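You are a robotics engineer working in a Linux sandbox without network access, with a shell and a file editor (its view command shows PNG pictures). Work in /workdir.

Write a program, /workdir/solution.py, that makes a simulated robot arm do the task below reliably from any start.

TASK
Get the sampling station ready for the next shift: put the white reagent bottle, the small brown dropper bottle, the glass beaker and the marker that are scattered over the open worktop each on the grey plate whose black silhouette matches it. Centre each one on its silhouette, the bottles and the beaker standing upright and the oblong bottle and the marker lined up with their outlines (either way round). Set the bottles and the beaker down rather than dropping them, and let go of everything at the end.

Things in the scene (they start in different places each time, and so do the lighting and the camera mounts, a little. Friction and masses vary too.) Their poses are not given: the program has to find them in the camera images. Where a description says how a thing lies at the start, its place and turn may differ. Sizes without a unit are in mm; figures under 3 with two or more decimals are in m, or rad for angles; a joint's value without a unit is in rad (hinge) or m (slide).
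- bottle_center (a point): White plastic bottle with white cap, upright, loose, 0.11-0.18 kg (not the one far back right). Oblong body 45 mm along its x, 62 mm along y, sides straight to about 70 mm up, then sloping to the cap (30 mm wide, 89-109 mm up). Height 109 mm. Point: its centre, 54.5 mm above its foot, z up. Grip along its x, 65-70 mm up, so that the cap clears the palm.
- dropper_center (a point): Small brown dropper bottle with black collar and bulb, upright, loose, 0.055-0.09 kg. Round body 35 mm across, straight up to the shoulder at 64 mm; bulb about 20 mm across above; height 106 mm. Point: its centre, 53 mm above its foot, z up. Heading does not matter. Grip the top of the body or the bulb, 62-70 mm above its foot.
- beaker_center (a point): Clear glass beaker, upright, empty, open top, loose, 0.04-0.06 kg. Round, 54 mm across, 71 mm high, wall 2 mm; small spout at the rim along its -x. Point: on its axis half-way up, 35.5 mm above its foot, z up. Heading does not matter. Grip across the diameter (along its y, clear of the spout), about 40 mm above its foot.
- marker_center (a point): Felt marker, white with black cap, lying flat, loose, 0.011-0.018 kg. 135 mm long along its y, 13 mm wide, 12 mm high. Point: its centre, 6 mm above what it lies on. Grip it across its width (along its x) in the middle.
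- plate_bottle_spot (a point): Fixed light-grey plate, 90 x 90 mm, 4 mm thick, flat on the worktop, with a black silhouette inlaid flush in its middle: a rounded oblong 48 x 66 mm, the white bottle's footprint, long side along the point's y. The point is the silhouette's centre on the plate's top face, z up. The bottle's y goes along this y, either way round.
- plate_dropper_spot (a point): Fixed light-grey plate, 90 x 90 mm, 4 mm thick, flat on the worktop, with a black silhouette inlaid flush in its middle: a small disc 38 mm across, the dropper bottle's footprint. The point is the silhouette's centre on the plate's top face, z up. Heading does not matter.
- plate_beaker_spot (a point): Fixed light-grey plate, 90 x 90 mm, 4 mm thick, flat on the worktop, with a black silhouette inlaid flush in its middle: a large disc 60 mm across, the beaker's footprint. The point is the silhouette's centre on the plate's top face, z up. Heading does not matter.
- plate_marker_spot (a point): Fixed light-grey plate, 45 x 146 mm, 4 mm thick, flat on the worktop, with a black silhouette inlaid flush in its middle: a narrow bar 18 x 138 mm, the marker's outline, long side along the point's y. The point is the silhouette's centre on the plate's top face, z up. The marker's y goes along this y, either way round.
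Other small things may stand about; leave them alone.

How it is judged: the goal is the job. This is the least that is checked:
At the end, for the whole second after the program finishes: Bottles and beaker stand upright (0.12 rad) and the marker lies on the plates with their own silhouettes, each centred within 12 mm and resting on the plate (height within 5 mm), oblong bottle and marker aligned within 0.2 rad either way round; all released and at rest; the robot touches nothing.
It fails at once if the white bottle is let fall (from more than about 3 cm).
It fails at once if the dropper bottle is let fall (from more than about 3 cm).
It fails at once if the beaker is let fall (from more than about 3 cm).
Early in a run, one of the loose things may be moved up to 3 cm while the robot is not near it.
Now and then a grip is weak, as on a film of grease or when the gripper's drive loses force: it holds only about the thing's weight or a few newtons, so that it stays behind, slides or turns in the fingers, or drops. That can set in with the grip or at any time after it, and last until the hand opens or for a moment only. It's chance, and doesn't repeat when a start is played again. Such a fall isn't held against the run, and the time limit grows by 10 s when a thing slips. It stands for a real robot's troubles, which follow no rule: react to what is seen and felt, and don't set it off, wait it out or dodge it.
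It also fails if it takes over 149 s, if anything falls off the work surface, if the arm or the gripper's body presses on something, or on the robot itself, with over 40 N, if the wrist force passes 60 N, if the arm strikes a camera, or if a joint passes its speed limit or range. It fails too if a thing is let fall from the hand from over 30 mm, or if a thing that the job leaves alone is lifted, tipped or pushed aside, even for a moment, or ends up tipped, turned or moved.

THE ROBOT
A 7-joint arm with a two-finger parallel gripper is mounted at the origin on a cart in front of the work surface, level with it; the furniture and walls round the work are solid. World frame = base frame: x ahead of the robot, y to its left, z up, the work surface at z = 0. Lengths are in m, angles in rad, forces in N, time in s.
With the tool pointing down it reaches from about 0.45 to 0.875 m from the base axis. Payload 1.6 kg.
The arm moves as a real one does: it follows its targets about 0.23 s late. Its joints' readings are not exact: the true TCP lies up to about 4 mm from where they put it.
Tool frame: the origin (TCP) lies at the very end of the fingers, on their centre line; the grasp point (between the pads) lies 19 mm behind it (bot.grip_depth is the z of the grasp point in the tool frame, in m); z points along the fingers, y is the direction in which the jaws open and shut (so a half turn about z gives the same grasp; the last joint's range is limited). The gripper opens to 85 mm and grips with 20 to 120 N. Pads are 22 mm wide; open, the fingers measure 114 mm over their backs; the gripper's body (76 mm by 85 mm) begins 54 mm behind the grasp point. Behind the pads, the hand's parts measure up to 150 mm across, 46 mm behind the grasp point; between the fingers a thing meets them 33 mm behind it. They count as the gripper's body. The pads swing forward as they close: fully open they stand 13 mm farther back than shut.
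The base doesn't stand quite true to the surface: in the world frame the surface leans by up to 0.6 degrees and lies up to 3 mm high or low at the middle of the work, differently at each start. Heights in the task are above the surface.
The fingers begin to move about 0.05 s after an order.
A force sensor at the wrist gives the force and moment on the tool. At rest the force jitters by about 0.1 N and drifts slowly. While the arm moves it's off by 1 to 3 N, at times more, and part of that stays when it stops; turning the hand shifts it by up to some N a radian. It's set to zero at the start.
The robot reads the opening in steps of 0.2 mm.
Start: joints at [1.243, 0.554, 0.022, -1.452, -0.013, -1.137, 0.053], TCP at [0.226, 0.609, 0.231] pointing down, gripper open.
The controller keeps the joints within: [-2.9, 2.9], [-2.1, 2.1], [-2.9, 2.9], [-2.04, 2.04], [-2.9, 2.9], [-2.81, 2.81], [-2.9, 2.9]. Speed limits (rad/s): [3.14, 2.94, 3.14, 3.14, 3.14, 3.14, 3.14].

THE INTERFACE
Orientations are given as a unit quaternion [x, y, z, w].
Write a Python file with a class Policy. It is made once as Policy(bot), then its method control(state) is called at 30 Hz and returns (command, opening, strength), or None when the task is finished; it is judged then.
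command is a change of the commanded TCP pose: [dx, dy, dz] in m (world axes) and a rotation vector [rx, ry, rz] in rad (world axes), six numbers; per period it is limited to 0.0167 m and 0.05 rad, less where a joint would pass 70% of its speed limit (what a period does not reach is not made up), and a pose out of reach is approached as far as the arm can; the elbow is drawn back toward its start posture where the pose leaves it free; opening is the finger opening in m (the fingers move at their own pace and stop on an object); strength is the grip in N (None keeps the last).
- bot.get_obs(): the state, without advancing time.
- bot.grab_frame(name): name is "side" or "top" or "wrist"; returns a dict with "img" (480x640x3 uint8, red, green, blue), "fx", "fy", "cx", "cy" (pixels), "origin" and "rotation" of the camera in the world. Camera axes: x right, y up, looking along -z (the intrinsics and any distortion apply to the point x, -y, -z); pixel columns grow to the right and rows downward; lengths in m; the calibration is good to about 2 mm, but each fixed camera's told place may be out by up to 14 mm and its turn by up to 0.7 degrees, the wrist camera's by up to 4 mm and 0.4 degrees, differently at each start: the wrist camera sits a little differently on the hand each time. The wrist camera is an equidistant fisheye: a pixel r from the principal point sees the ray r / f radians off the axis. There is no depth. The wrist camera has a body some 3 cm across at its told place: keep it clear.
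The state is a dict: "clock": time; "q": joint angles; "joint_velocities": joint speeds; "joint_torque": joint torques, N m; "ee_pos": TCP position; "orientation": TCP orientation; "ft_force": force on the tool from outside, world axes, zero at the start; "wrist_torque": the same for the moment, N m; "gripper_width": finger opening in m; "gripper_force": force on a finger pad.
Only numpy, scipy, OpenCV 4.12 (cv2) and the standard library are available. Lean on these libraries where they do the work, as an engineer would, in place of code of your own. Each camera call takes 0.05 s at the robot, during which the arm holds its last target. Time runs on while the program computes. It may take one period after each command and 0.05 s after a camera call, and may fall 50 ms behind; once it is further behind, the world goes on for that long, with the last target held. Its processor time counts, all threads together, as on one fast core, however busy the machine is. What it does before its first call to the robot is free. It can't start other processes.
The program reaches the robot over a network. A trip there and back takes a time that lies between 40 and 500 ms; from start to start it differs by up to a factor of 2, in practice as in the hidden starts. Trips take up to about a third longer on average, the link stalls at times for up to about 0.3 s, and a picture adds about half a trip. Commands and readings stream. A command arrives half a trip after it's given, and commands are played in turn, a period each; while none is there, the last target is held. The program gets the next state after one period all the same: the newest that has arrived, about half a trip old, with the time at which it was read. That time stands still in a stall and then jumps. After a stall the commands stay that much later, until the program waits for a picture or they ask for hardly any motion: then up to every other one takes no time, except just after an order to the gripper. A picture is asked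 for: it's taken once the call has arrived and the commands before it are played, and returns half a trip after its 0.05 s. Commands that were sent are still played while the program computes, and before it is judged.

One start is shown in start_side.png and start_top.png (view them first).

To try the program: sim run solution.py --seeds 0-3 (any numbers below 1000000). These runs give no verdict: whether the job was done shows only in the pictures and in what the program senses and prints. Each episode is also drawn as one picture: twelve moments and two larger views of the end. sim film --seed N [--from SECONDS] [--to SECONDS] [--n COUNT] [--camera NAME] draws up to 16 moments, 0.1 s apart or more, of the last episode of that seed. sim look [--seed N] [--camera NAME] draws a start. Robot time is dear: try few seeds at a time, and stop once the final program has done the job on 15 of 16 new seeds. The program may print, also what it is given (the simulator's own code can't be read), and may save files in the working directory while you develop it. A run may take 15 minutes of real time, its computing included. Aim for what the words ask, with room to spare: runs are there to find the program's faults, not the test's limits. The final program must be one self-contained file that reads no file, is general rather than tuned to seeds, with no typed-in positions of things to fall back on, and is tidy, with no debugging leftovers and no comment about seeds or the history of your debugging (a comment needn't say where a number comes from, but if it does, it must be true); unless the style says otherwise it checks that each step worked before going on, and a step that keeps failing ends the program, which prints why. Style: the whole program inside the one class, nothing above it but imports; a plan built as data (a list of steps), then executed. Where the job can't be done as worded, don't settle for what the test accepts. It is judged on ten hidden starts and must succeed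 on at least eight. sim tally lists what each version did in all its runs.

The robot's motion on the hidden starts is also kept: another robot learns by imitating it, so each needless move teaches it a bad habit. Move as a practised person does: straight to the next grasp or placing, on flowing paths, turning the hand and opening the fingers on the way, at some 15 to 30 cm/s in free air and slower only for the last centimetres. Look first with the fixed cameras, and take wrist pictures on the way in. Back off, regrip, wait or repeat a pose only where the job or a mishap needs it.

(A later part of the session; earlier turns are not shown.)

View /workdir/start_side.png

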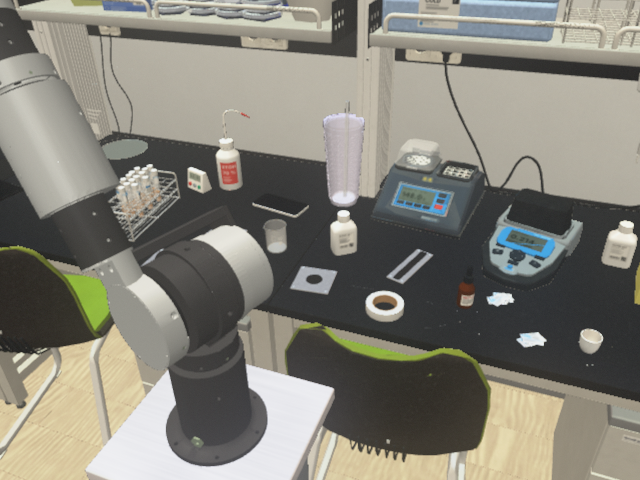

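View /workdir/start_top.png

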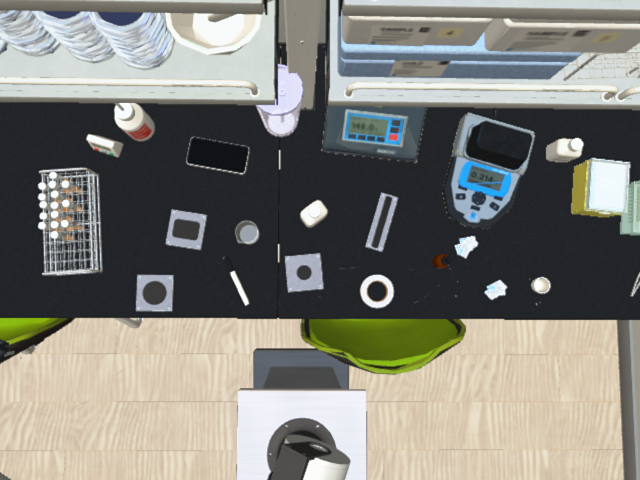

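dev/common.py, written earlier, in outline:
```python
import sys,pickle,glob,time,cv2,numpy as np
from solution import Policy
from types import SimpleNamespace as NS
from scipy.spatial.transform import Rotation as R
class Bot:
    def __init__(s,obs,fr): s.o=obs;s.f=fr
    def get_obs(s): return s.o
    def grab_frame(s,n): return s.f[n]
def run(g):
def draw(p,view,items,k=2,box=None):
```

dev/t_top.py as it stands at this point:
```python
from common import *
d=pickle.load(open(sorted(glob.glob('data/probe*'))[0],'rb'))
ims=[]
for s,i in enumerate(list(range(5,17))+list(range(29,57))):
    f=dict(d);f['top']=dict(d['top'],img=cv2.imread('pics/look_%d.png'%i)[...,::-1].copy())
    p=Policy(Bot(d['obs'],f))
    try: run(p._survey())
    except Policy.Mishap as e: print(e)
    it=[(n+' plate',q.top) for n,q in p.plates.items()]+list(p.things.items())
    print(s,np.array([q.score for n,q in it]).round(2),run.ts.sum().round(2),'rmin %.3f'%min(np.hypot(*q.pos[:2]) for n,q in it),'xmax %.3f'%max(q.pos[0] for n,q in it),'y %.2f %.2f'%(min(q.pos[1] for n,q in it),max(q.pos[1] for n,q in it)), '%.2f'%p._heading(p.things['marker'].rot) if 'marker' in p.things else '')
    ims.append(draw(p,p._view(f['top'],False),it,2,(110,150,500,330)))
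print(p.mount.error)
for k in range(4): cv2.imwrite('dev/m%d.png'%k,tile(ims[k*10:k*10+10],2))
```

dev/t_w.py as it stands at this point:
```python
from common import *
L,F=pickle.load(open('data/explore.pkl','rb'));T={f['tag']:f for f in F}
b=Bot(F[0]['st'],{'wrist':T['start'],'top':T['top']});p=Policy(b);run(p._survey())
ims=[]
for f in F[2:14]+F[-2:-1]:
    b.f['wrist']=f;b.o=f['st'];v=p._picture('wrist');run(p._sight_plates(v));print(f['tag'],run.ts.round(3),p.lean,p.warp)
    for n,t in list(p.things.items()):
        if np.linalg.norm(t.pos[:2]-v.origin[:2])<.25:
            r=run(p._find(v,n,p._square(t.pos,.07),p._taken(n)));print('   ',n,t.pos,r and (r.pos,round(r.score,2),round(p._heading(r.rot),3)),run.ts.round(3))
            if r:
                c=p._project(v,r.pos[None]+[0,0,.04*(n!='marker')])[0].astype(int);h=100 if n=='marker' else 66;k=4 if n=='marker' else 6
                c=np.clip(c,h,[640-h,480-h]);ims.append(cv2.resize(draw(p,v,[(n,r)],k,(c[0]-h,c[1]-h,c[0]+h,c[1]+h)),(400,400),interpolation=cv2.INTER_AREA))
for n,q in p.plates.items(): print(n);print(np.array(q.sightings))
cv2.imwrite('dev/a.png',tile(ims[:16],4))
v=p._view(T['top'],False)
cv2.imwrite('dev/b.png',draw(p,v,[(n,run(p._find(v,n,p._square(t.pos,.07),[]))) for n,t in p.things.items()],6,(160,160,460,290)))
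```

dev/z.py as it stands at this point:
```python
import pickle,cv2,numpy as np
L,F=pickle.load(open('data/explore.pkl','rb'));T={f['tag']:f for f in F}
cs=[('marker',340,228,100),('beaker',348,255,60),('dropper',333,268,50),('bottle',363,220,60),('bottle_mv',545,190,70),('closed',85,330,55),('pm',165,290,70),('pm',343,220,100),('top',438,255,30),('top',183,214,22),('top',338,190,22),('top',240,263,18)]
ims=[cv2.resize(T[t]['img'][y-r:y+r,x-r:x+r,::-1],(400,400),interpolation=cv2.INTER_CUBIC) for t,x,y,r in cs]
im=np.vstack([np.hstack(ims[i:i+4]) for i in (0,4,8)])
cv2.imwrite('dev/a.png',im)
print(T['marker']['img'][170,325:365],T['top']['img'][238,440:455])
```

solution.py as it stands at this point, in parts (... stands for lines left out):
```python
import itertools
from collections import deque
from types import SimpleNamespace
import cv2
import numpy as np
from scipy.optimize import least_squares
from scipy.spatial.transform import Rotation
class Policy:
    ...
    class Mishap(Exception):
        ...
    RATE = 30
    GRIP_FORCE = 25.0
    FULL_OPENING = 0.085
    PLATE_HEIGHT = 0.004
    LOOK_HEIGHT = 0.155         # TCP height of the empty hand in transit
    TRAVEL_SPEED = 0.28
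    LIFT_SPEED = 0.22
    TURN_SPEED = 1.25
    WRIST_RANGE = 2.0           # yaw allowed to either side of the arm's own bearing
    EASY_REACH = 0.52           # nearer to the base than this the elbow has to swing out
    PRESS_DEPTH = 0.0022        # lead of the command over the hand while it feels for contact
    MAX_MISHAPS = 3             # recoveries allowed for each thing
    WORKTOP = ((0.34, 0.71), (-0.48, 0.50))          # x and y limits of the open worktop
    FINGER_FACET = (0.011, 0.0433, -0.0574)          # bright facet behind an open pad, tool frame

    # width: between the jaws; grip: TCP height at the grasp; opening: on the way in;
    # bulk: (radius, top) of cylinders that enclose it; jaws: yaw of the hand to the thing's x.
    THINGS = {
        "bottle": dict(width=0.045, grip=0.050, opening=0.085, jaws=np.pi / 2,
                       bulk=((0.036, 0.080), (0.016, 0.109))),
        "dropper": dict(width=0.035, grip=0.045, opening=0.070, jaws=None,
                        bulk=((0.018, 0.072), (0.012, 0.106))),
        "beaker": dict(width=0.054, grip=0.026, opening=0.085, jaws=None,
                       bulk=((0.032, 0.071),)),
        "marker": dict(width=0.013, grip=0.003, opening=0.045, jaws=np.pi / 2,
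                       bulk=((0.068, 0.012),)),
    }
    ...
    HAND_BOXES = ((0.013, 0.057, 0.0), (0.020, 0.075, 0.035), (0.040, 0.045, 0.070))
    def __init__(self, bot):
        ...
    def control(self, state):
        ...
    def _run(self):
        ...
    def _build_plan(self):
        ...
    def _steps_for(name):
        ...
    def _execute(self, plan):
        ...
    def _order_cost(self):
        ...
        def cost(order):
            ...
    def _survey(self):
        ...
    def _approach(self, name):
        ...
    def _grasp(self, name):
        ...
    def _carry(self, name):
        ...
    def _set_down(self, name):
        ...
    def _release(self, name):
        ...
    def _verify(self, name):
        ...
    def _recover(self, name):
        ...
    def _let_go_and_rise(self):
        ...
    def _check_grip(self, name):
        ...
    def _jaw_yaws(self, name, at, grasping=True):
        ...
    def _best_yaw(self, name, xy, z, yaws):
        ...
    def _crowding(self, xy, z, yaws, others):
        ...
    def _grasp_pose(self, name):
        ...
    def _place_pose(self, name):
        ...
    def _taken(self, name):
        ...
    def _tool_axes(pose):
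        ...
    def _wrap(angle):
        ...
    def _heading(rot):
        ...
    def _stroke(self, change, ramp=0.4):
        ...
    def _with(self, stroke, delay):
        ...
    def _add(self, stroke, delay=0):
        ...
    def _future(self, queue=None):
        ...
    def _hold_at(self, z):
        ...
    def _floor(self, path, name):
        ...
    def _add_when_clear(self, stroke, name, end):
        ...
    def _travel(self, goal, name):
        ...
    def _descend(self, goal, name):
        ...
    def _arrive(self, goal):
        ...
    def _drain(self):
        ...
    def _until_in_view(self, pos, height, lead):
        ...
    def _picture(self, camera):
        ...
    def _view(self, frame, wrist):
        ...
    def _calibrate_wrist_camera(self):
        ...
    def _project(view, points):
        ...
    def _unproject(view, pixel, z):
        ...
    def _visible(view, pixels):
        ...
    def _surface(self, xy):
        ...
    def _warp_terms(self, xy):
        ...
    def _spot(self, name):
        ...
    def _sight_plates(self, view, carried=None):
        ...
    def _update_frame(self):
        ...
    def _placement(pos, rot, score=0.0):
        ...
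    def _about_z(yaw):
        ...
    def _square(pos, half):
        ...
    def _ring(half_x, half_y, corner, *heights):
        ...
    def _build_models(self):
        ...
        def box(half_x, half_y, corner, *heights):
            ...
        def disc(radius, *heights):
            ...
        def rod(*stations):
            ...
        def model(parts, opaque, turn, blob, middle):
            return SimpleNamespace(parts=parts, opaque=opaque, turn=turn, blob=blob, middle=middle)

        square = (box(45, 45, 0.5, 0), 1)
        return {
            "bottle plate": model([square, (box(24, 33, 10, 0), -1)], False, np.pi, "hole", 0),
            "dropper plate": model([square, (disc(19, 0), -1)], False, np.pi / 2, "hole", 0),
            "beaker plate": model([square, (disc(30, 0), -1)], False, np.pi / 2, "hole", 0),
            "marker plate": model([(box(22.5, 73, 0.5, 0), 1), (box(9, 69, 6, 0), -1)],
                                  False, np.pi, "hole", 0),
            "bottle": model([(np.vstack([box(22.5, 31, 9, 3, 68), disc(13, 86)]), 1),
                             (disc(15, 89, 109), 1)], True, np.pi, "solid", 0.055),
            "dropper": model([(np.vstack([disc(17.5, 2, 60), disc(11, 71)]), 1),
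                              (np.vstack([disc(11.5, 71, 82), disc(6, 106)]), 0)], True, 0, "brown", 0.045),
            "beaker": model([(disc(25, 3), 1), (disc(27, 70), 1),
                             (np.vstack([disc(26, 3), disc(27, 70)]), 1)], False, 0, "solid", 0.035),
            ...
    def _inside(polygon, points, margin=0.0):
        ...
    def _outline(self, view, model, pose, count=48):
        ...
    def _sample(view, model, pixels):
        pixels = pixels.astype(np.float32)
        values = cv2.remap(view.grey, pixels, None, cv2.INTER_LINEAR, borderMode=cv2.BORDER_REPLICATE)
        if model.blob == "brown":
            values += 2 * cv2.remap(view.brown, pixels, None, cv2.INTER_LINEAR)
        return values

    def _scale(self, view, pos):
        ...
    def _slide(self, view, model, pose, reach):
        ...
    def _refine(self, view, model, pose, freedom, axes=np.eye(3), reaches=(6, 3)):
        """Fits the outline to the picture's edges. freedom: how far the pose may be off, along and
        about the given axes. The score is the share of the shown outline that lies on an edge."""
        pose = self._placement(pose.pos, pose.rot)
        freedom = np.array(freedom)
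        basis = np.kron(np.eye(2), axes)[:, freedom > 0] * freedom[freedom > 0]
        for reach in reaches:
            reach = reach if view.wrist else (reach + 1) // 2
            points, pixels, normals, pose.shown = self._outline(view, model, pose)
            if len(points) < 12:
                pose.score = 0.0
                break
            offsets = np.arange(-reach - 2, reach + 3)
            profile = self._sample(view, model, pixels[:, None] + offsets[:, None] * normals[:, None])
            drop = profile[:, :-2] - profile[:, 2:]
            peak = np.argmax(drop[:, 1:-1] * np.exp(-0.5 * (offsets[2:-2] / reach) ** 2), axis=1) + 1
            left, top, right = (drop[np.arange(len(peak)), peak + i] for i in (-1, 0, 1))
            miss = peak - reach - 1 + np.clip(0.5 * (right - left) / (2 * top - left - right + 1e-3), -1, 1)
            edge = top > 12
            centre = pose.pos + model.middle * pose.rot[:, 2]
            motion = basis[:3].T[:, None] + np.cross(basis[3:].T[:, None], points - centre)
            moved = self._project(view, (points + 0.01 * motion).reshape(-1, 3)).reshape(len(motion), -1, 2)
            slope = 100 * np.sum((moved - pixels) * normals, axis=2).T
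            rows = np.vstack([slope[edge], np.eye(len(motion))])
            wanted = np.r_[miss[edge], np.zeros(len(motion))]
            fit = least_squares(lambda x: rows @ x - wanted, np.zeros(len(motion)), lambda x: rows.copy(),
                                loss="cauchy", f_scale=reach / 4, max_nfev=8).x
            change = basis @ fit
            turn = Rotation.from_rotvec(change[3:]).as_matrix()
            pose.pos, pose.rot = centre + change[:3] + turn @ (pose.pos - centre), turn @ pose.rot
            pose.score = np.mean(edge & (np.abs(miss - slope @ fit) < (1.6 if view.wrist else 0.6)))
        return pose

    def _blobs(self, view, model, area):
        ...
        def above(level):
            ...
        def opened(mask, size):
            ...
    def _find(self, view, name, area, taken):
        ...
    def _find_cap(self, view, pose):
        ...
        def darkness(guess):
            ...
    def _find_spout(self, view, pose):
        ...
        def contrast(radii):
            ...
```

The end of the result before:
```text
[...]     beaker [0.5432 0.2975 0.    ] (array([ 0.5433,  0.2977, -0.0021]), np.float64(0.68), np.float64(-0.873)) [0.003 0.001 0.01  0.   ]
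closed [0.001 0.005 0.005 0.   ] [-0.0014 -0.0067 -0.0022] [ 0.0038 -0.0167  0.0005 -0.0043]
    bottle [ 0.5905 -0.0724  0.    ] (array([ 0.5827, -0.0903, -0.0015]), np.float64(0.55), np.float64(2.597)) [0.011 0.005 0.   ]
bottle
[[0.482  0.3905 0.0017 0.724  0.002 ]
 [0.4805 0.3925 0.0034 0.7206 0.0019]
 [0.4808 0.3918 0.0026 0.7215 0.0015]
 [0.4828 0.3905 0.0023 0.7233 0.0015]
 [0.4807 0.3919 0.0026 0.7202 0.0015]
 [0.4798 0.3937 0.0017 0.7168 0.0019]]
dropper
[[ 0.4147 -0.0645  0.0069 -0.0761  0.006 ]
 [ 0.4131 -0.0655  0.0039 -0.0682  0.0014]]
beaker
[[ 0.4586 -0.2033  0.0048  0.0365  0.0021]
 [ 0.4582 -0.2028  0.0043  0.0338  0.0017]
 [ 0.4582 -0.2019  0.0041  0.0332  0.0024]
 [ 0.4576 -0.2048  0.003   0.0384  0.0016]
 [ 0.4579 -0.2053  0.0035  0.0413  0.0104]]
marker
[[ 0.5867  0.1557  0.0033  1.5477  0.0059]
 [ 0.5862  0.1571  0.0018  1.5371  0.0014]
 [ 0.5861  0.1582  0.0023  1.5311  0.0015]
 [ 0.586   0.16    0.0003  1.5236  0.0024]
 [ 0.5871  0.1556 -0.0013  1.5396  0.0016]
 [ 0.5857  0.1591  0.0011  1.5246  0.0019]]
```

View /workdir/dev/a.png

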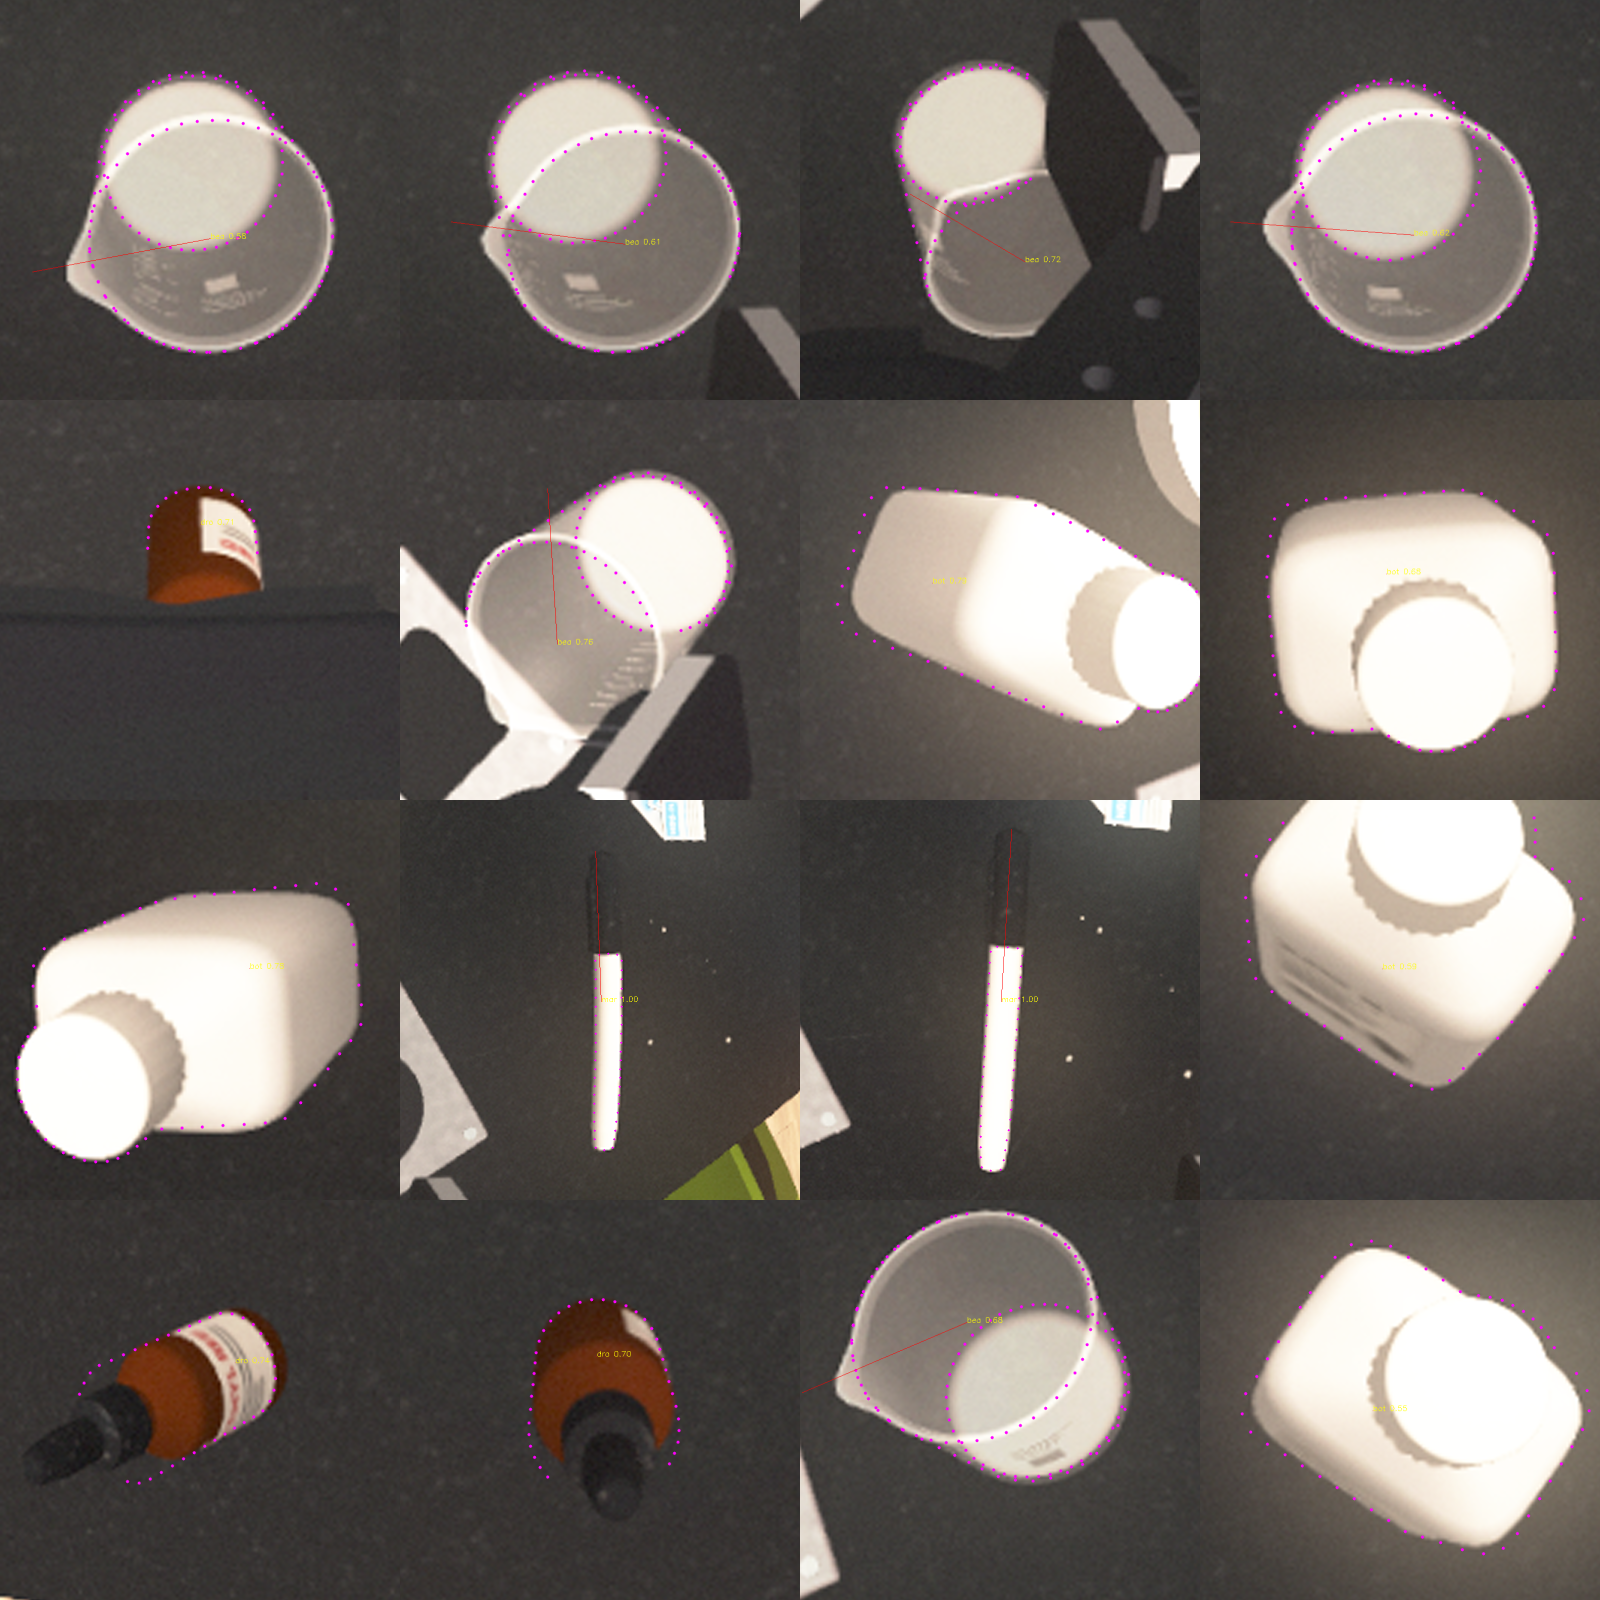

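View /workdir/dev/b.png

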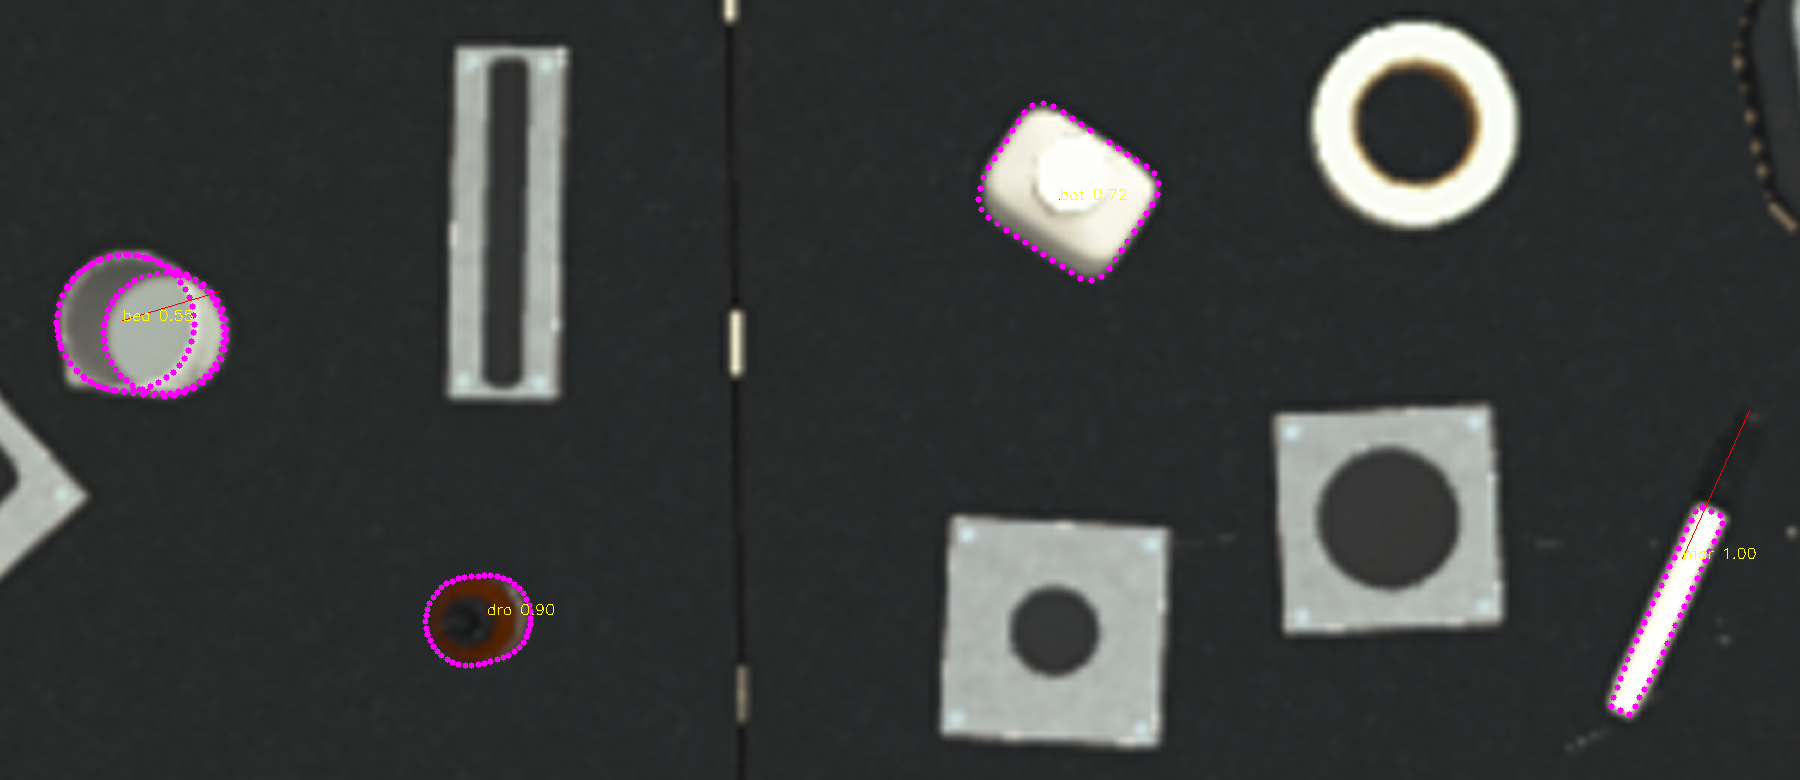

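```bash
cd /workdir; python3 - <<'E'
s=open('solution.py').read()
s=s.replace("""            values += 2 * cv2.remap(view.brown, pixels, None, cv2.INTER_LINEAR)""","""            values = np.minimum(values, 110) + 2 * cv2.remap(view.brown, pixels, None, cv2.INTER_LINEAR)""")
open('solution.py','w').write(s)
E
cat > dev/shape.py <<'E'
from common import *
from scipy.optimize import minimize
L,F=pickle.load(open('data/explore.pkl','rb'));T={f['tag']:f for f in F}
b=Bot(F[0]['st'],{'wrist':T['start'],'top':T['top']});p=Policy(b);p._calibrate_wrist_camera()
V=[]
for f in F[2:]:
    if f['tag'] in('side','top2'): continue
    b.f['wrist']=f;b.o=f['st'];v=p._picture('wrist');v.origin=v.origin+v.tool_axes@(np.array([-.0006,.0006,-.0005])-p.mount.error)
    v.axes=v.tool_axes@R.from_rotvec([-.005,.011,.001]).as_matrix()@p.mount.axes;V.append(v)
box=lambda *a:p._ring(*np.array(a)/1000);disc=lambda r,*h:box(r,r,r,*h)
S={'bottle':(lambda a:[(np.vstack([box(a[0],a[1],a[2],a[3],a[4]),disc(a[5],86)]),1),(disc(a[6],89,a[7]),1)],[22,30.5,10,5,68,13,14.5,108],[583.5,-89.5,2.6*50]),
'dropper':(lambda a:[(np.vstack([disc(a[0],a[1],a[2]),disc(11,a[3])]),1),(np.vstack([disc(11.5,68,82),disc(6,106)]),0)],[17,2,55,66],[423,165.5,0]),
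'beaker':(lambda a:[(disc(a[0],a[1]),1),(disc(a[2],a[3]),1)],[24.5,3,27.3,70],[544.5,296,0])}
for n,(mk,a0,x0) in S.items():
    m=p.models[n];vs=[v for v in V if np.linalg.norm(v.origin[:2]-np.array(x0[:2])/1e3)<.25]
    def cost(x,w,sh=0):
        m.parts=mk(x[3:]);ps=p._placement([x[0]/1e3,x[1]/1e3,-.001],p._about_z(x[2]/50));t=[]
        for v in vs:
            _,px,nr,s=p._outline(v,m,ps)
            if s>.9:
                o=np.array([-w,w]);q=p._sample(v,m,px[:,None]+o[:,None]*nr[:,None]);t.append(np.sqrt(np.abs(q[:,0]-q[:,1]))@np.sign(q[:,0]-q[:,1])/len(q))
        if sh: print(np.round(t,1))
        return -np.mean(t)
    x=np.r_[x0,a0]
    for w in(2.5,1.): x=minimize(cost,x,args=(w,),method='Nelder-Mead',options=dict(maxfev=900,initial_simplex=np.vstack([x,x+np.eye(len(x))*1.2]))).x;print(n,x.round(1))
    cost(x,1,1)
E
python3 dev/shape.py
```

```text
bottle [584.1 -89.7 127.7  21.7  30.5  12.3   3.8  69.2  12.1  13.9 109.7]
bottle [584.  -89.6 127.6  21.8  30.6  12.3   3.7  68.8  13.   14.  109.5]
[7.2 7.6 9.1 8.5 8.  7.6 8.9 9.1 8.8 7.6]
dropper [425.3 166.8   1.6  17.1   8.   48.3  57.8]
dropper [425.2 166.6   3.   17.3   6.2  48.3  58.4]
[7.4 7. ]
beaker [544.9 297.6   1.3  24.1   1.5  28.5  69.1]
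beaker [545.  297.5  -1.   24.    3.5  27.7  69.9]
[7.  6.8 7.1 6.6]
```

```bash
cd /workdir; python3 - <<'E'
s=open('solution.py').read()
s=s.replace("box(22.5, 31, 9, 3, 68), disc(13, 86)","box(21.8, 30.6, 12.3, 3.5, 69), disc(13, 86)").replace("disc(15, 89, 109)","disc(14, 89, 109.5)")
s=s.replace("disc(17.5, 2, 60), disc(11, 71)","disc(17.3, 3, 50), disc(11, 60)").replace("disc(11.5, 71, 82)","disc(11.5, 60, 78)")
s=s.replace("""[(disc(25, 3), 1), (disc(27, 70), 1),
                             (np.vstack([disc(26, 3), disc(27, 70)]), 1)]""","""[(disc(24, 3), 1), (disc(27.7, 70), 1),
                             (np.vstack([disc(25, 3), disc(27.7, 70)]), 1)]""")
s=s.replace("grip=0.045, opening=0.070","grip=0.044, opening=0.070")
s=s.replace("(1.6 if view.wrist else 0.6)","(1.6 if view.wrist else 0.8)")
open('solution.py','w').write(s)
E
python3 dev/t_top.py; python3 dev/t_w.py | grep '^ '
```

View /workdir/dev/m1.png

```text
0 [1.   1.   1.   1.   1.   1.   0.72 1.  ] 0.3 rmin 0.411 xmax 0.554 y -0.33 0.32 -1.93
1 [1.   1.   1.   0.99 1.   1.   0.81 1.  ] 0.27 rmin 0.413 xmax 0.587 y -0.31 0.41 -2.02
2 [1.   1.   0.99 0.93 0.95 0.83 0.81 1.  ] 0.29 rmin 0.432 xmax 0.603 y -0.33 0.32 -1.17
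3 [1.   1.   1.   0.93 0.85 1.   0.78 1.  ] 0.24 rmin 0.442 xmax 0.608 y -0.32 0.39 -1.93
4 [1.   1.   1.   1.   0.88 0.96 0.78 1.  ] 0.25 rmin 0.418 xmax 0.566 y -0.36 0.32 -1.39
5 [1.   1.   1.   0.88 0.77 0.89 0.82 1.  ] 0.26 rmin 0.430 xmax 0.595 y -0.32 0.37 -2.09
6 [1.   1.   1.   0.94 1.   0.86 0.85 1.  ] 0.24 rmin 0.444 xmax 0.619 y -0.38 0.39 -1.86
7 [1.   1.   1.   1.   0.89 0.78 0.69 1.  ] 0.27 rmin 0.401 xmax 0.584 y -0.26 0.35 -1.97
8 [1.   1.   1.   0.96 1.   1.   0.79 1.  ] 0.26 rmin 0.406 xmax 0.598 y -0.37 0.42 -1.71
9 [0.99 1.   1.   0.89 0.95 1.   0.72 1.  ] 0.26 rmin 0.448 xmax 0.597 y -0.35 0.36 -1.47
10 [0.99 1.   1.   0.89 0.9  1.   0.82 1.  ] 0.27 rmin 0.409 xmax 0.605 y -0.30 0.35 -1.82
11 [1.   1.   1.   0.96 0.83 1.   0.56 1.  ] 0.25 rmin 0.420 xmax 0.584 y -0.31 0.33 -1.82
12 [1.   1.   0.97 0.88 0.98 1.   0.78 1.  ] 0.24 rmin 0.457 xmax 0.603 y -0.34 0.41 -1.48
13 [1.   1.   1.   0.98 1.   1.   0.88 1.  ] 0.26 rmin 0.439 xmax 0.581 y -0.33 0.32 -1.52
14 [1.   1.   1.   0.97 0.98 0.86 0.69 1.  ] 0.3 rmin 0.393 xmax 0.585 y -0.29 0.30 -1.36
15 [1.   1.   1.   0.96 0.83 0.75 0.71 1.  ] 0.26 rmin 0.455 xmax 0.590 y -0.24 0.35 -1.43
16 [0.97 1.   1.   0.89 0.71 0.78 0.83 1.  ] 0.26 rmin 0.399 xmax 0.587 y -0.32 0.36 -1.59
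17 [1.   1.   1.   1.   0.79 0.79 0.81 1.  ] 0.26 rmin 0.414 xmax 0.573 y -0.30 0.32 -1.08
18 [0.95 1.   1.   0.88 0.62 0.8  0.76 1.  ] 0.27 rmin 0.422 xmax 0.591 y -0.29 0.39 -1.51
19 [1.   0.97 0.88 0.89 0.69 0.76 0.76 1.  ] 0.26 rmin 0.408 xmax 0.605 y -0.29 0.41 -1.98
20 [1.   1.   1.   0.94 1.   1.   0.69 1.  ] 0.24 rmin 0.415 xmax 0.596 y -0.28 0.35 -1.64
21 [1.   0.99 1.   0.94 0.94 0.92 0.78 1.  ] 0.27 rmin 0.431 xmax 0.601 y -0.31 0.37 -1.79
22 [1.   0.99 0.99 0.93 1.   0.76 0.9  1.  ] 0.27 rmin 0.398 xmax 0.582 y -0.28 0.37 -1.67
23 [1.   1.   0.98 0.92 1.   1.   0.78 1.  ] 0.25 rmin 0.410 xmax 0.595 y -0.19 0.35 -1.05
24 [1.   1.   1.   0.96 0.98 0.88 0.87 1.  ] 0.24 rmin 0.422 xmax 0.613 y -0.31 0.38 -1.64
25 [1.   1.   0.98 0.92 1.   0.86 0.78 1.  ] 0.24 rmin 0.418 xmax 0.611 y -0.29 0.37 -1.54
26 [0.99 1.   1.   0.94 0.85 0.74 0.73 1.  ] 0.24 rmin 0.398 xmax 0.576 y -0.28 0.40 -1.87
27 [0.98 0.84 1.   0.88 1.   0.92 0.81 1.  ] 0.24 rmin 0.418 xmax 0.618 y -0.27 0.35 -1.77
28 [1.   1.   1.   1.   0.91 1.   0.72 1.  ] 0.25 rmin 0.429 xmax 0.612 y -0.26 0.42 -1.14
29 [1.   1.   1.   0.96 0.96 1.   0.84 1.  ] 0.25 rmin 0.379 xmax 0.610 y -0.32 0.40 -1.58
30 [1.   0.98 1.   0.93 1.   1.   0.73 1.  ] 0.29 rmin 0.406 xmax 0.629 y -0.39 0.31 -1.68
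31 [1.   1.   0.99 0.95 0.77 0.78 0.67 1.  ] 0.27 rmin 0.396 xmax 0.586 y -0.27 0.37 -1.42
32 [1.   1.   1.   0.95 1.   0.72 0.82 1.  ] 0.25 rmin 0.401 xmax 0.557 y -0.15 0.40 -1.46
33 [1.   1.   1.   0.99 0.98 0.58 0.81 1.  ] 0.27 rmin 0.393 xmax 0.569 y -0.34 0.34 -1.42
34 [1.   1.   1.   0.97 0.91 0.97 0.83 1.  ] 0.27 rmin 0.435 xmax 0.615 y -0.33 0.32 -1.74
35 [1.   1.   1.   0.96 0.91 0.78 0.84 1.  ] 0.27 rmin 0.408 xmax 0.601 y -0.38 0.40 -1.95
36 [1.   1.   1.   0.96 1.   0.72 0.68 1.  ] 0.26 rmin 0.416 xmax 0.545 y -0.37 0.39 -1.31
37 [1.   1.   1.   0.96 0.81 0.64 0.82 1.  ] 0.24 rmin 0.403 xmax 0.565 y -0.37 0.40 -1.35
38 [1.   1.   1.   1.   0.98 0.75 0.72 1.  ] 0.25 rmin 0.392 xmax 0.563 y -0.33 0.35 -1.88
39 [1.   1.   1.   0.9  0.84 0.84 0.84 1.  ] 0.24 rmin 0.425 xmax 0.584 y -0.41 0.29 -1.66
[ 0.0008  0.002  -0.0002]
    beaker [0.5436 0.2958 0.    ] (array([ 0.5439,  0.2965, -0.0012]), np.float64(0.83), np.float64(-0.785)) [0.004 0.001 0.009 0.   ]
    beaker [0.5435 0.2958 0.    ] (array([ 0.5445,  0.2957, -0.0013]), np.float64(0.86), np.float64(-0.873)) [0.004 0.001 0.009 0.   ]
    beaker [0.5437 0.2956 0.    ] (array([ 0.5462,  0.2937, -0.0014]), np.float64(0.78), np.float64(-0.873)) [0.002 0.001 0.008 0.   ]
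    dropper [0.4244 0.166  0.    ] None [0.001 0.    0.   ]
    beaker [0.5436 0.2957 0.    ] (array([ 0.5444,  0.2959, -0.0014]), np.float64(0.84), np.float64(-0.785)) [0.003 0.001 0.008 0.   ]
    dropper [0.4245 0.1669 0.    ] (array([ 0.4211,  0.1672, -0.0017]), np.float64(0.84), np.float64(0.0)) [0.001 0.004 0.   ]
    beaker [0.5434 0.2964 0.    ] (array([ 0.542 ,  0.299 , -0.0016]), np.float64(0.83), np.float64(3.054)) [0.003 0.004 0.   ]
    bottle [ 0.5909 -0.0717  0.    ] (array([ 0.5834, -0.0894, -0.0019]), np.float64(0.87), np.float64(2.546)) [0.01  0.005 0.   ]
    dropper [0.4246 0.1672 0.    ] None [0.002 0.    0.   ]
    beaker [0.5433 0.2966 0.    ] None [0.002 0.    0.   ]
    bottle [ 0.591  -0.0722  0.    ] (array([ 0.5837, -0.0889, -0.0009]), np.float64(0.98), np.float64(2.552)) [0.011 0.007 0.008 0.   ]
    bottle [ 0.5907 -0.0718  0.    ] (array([ 0.5831, -0.0887, -0.0006]), np.float64(1.0), np.float64(2.554)) [0.009 0.004 0.   ]
    marker [ 0.439  -0.3243  0.    ] (array([ 0.4375, -0.3258,  0.0004]), np.float64(1.0), np.float64(-2.013)) [0.006 0.004 0.002]
    marker [ 0.439  -0.3241  0.    ] (array([ 0.4381, -0.3242,  0.0004]), np.float64(1.0), np.float64(-2.022)) [0.006 0.004 0.002]
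    bottle [ 0.5903 -0.0724  0.    ] (array([ 0.5822, -0.0896, -0.0009]), np.float64(0.86), np.float64(2.553)) [0.009 0.006 0.008 0.   ]
    dropper [0.4239 0.1672 0.    ] (array([ 0.421 ,  0.1733, -0.0009]), np.float64(0.82), np.float64(0.0)) [0.002 0.004 0.   ]
    dropper [0.4239 0.1672 0.    ] (array([ 0.423 ,  0.1656, -0.0011]), np.float64(0.97), np.float64(0.0)) [0.002 0.003 0.   ]
    beaker [0.5431 0.2967 0.    ] (array([ 0.5431,  0.2971, -0.002 ]), np.float64(0.93), np.float64(-0.873)) [0.003 0.001 0.008 0.   ]
    bottle [ 0.5903 -0.0724  0.    ] (array([ 0.5827, -0.0898, -0.0015]), np.float64(0.98), np.float64(2.55)) [0.01  0.004 0.   ]
 [0.4805 0.3925 0.0034 0.7206 0.0019]
 [0.4808 0.3918 0.0026 0.7215 0.0015]
 [0.4828 0.3905 0.0023 0.7233 0.0015]
 [0.4807 0.3919 0.0026 0.7202 0.0015]
 [0.4798 0.3937 0.0017 0.7168 0.0019]]
 [ 0.4131 -0.0655  0.0039 -0.0682  0.0014]]
 [ 0.4582 -0.2028  0.0043  0.0338  0.0017]
 [ 0.4582 -0.2019  0.0041  0.0332  0.0024]
 [ 0.4576 -0.2048  0.003   0.0384  0.0016]
 [ 0.4579 -0.2053  0.0035  0.0413  0.0104]]
 [ 0.5862  0.1571  0.0018  1.5371  0.0014]
 [ 0.5861  0.1582  0.0023  1.5311  0.0015]
 [ 0.586   0.16    0.0003  1.5236  0.0024]
 [ 0.5871  0.1556 -0.0013  1.5396  0.0016]
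 [ 0.5857  0.1591  0.0011  1.5246  0.0019]]
```

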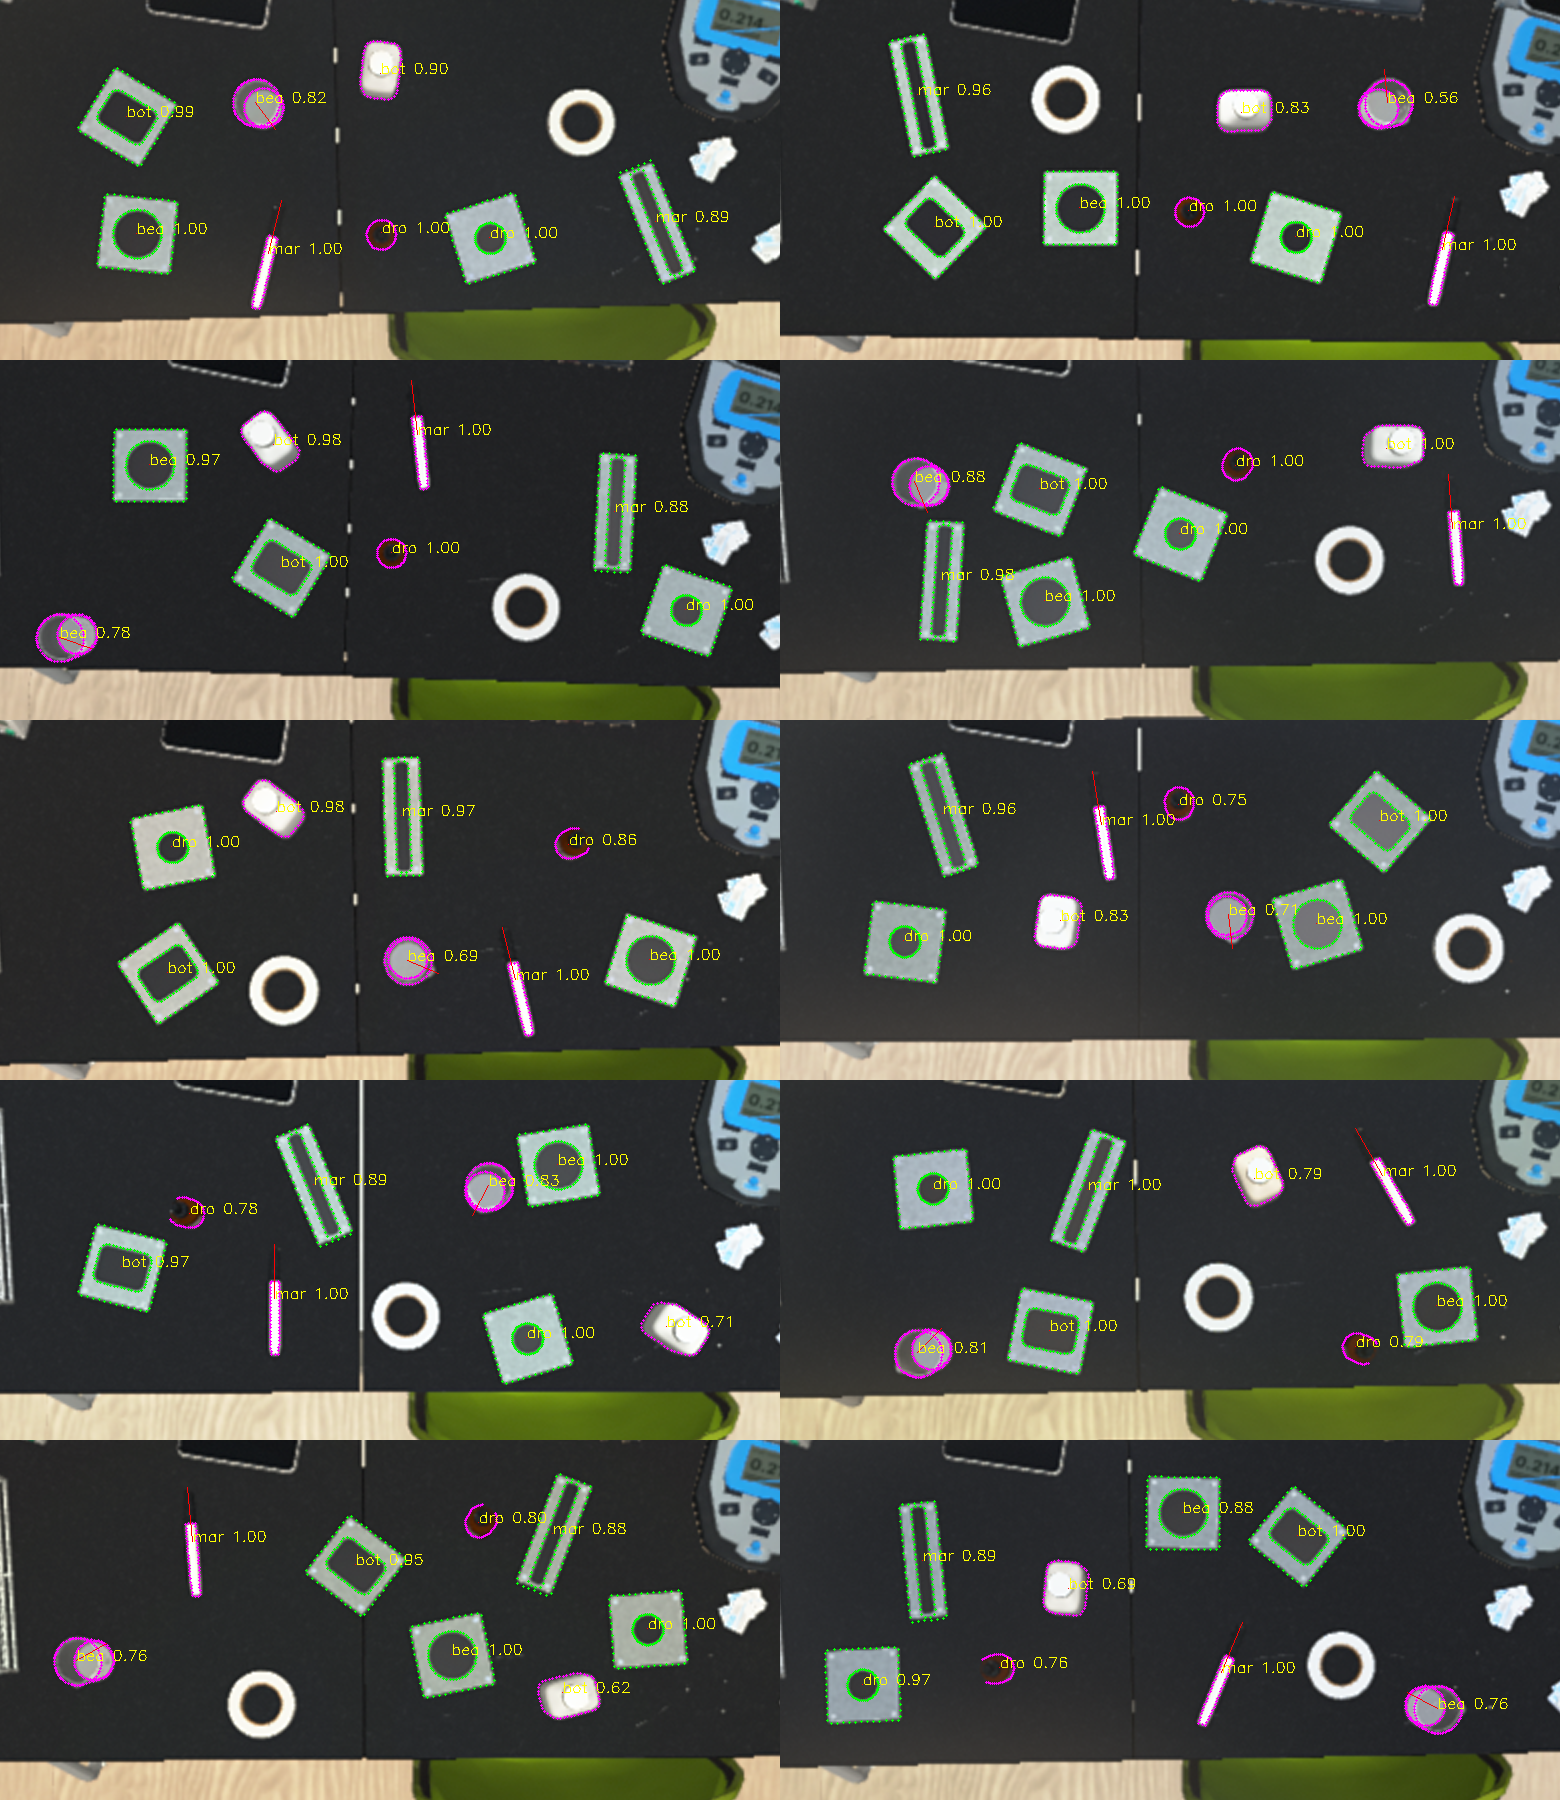

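```bash
cd /workdir; cat > dev/rec.py <<'E'


import pickle, time
class Rec:
    def __init__(s,bot,own): s.b=bot;s.o=own
    def get_obs(s): return s.b.get_obs()
    def grab_frame(s,n):
        import copy
        f=s.b.grab_frame(n);o=s.o
        o.frames.append(dict(f,cam=n,st=s.b.get_obs(),step=o.step,i=len(o.log),mem=copy.deepcopy({k:getattr(o,k) for k in('things','plates','held','lean','warp','mount','pose')})));return f
Base=Policy
class Policy(Base):
    def __init__(s,bot):
        s.frames=[];s.log=[];s.step=None
        for a in 'approach grasp carry set_down release verify recover'.split():
            if hasattr(s,'_'+a): s.wrap(a)
        super().__init__(Rec(bot,s))
    def wrap(s,a):
        f=getattr(s,'_'+a)
        def g(name):
            s.step=(a,name);yield from f(name)
            if a in('grasp','set_down','verify'):
                t=s.things[name];sp=s._spot(name)
                print('   %.1f %s %s'%(s.state['clock'],a,name),{'grasp':'w %.1f F %.0f score %.2f r %.3f'%(s.state['gripper_width']*1e3,s.state['gripper_force'],t.score,np.hypot(*t.pos[:2])),'set_down':'dz %.1f sightings %d r %.3f'%(1e3*((s.state['ee_pos']+s._tool_axes(s.pose)@s.held.pos)[2]-sp.pos[2]) if s.held else 0,len(s.plates[name].sightings),np.hypot(*sp.pos[:2])),'verify':'off %s score %.2f'%((1e3*(t.pos-sp.pos)).round(1),t.score)}[a])
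        setattr(s,'_'+a,g)
    def control(s,st):
        t=time.process_time();r=super().control(st)
        s.log.append(dict(st,pose=s.pose,open=s.opening,step=s.step,cpu=time.process_time()-t))
        if r is None or len(s.log)%900==0:
            s.name=getattr(s,'name','data/run_%d.pkl'%int(time.time()*1000));pickle.dump((s.log,s.frames),open(s.name,'wb'))
            if r is None: print(s.name,'mount',(s.mount.error*1e3).round(1),'lean',s.lean.round(4))
        return r
E
cat > dev/go.sh <<'E'
cd /workdir; cat solution.py dev/rec.py $2 > dev/wrapped.py; sim run dev/wrapped.py --seeds $1
E
bash dev/go.sh 0-2
```

```text
seed 0: ran (36.48 s)
  peaks (forces smoothed over 0.04 s; joint_speed as a share of its limit): {'wrist_N': 18.93, 'joint_speed': 0.41}
  printed:
       6.5 grasp marker w 11.4 F 28 score 1.00 r 0.463
       9.6 set_down marker dz 1.7 sightings 1 r 0.444
       10.7 verify marker off [-0.  -0.  -0.5] score 0.00
       14.4 grasp bottle w 42.9 F 27 score 0.98 r 0.611
       18.1 set_down bottle dz 2.0 sightings 3 r 0.609
       19.1 verify bottle off [ 0.   0.  -0.1] score 0.00
       22.0 grasp dropper w 30.5 F 24 score 0.92 r 0.567
       25.0 set_down dropper dz 0.6 sightings 1 r 0.441
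       25.9 verify dropper off [ 0.  -0.  -1.4] score 0.00
       29.1 grasp beaker w 53.8 F 25 score 0.82 r 0.505
       33.8 set_down beaker dz 1.2 sightings 3 r 0.542
       34.9 verify beaker off [ 0.  -0.  -0.7] score 0.00
    Done: every thing stands on its plate.
    data/run_1799221201138.pkl mount [ 1.4 -1.9  0.3] lean [ 0.002  -0.0033  0.0048]
seed 1: ran (34.88 s)
  peaks (forces smoothed over 0.04 s; joint_speed as a share of its limit): {'wrist_N': 15.08, 'joint_speed': 0.3}
  printed:
       5.5 grasp dropper w 31.7 F 24 score 1.00 r 0.455
       8.2 set_down dropper dz 1.8 sightings 0 r 0.422
       9.1 verify dropper off [ 0.  -0.  -0.1] score 0.00
       12.6 grasp marker w 11.4 F 28 score 1.00 r 0.546
       16.5 set_down marker dz 1.7 sightings 3 r 0.608
       17.7 verify marker off [ 0.  -0.  -0.4] score 0.00
       20.5 grasp beaker w 53.6 F 26 score 0.86 r 0.619
    26.2 s, set_down beaker: the plate was not felt
    30.0 s, approach beaker: it is not where it was expected
    31.3 s, approach beaker: it is not where it was expected
    32.6 s, approach beaker: it is not where it was expected
    Stopped: the beaker keeps failing (it is not where it was expected)
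    data/run_1799221215103.pkl mount [ 0.8  2.  -0.2] lean [-0.0021 -0.0029 -0.0041]
seed 2: ran (37.89 s)
  peaks (forces smoothed over 0.04 s; joint_speed as a share of its limit): {'wrist_N': 16.18, 'joint_speed': 0.25}
  printed:
       5.3 grasp bottle w 43.2 F 26 score 0.85 r 0.574
       8.1 set_down bottle dz 1.2 sightings 1 r 0.601
       8.9 verify bottle off [ 0.  -0.  -0.9] score 0.00
       12.1 grasp marker w 11.4 F 29 score 1.00 r 0.440
    12.6 s, carry marker: it slipped from the fingers
       16.3 grasp marker w 11.4 F 29 score 1.00 r 0.442
       19.1 set_down marker dz 2.2 sightings 2 r 0.451
       20.3 verify marker off [ 0.  -0.   0.6] score 0.00
       23.9 grasp dropper w 30.8 F 24 score 1.00 r 0.500
       25.9 set_down dropper dz 3.3 sightings 3 r 0.636
       27.1 verify dropper off [0.  0.  1.5] score 0.00
       30.2 grasp beaker w 53.6 F 25 score 0.86 r 0.514
       35.1 set_down beaker dz 2.3 sightings 3 r 0.699
       36.3 verify beaker off [ 0.  -0.   0.1] score 0.00
    Done: every thing stands on its plate.
    data/run_1799221212767.pkl mount [ 2.1 -1.1 -1.2] lean [-0.0025 -0.0018  0.0067]
seed 0 drawn, picture: /workdir/pics/film_6_0.png
seed 1 drawn, picture: /workdir/pics/film_6_1.png
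seed 2 drawn, picture: /workdir/pics/film_6_2.png
3 run
```

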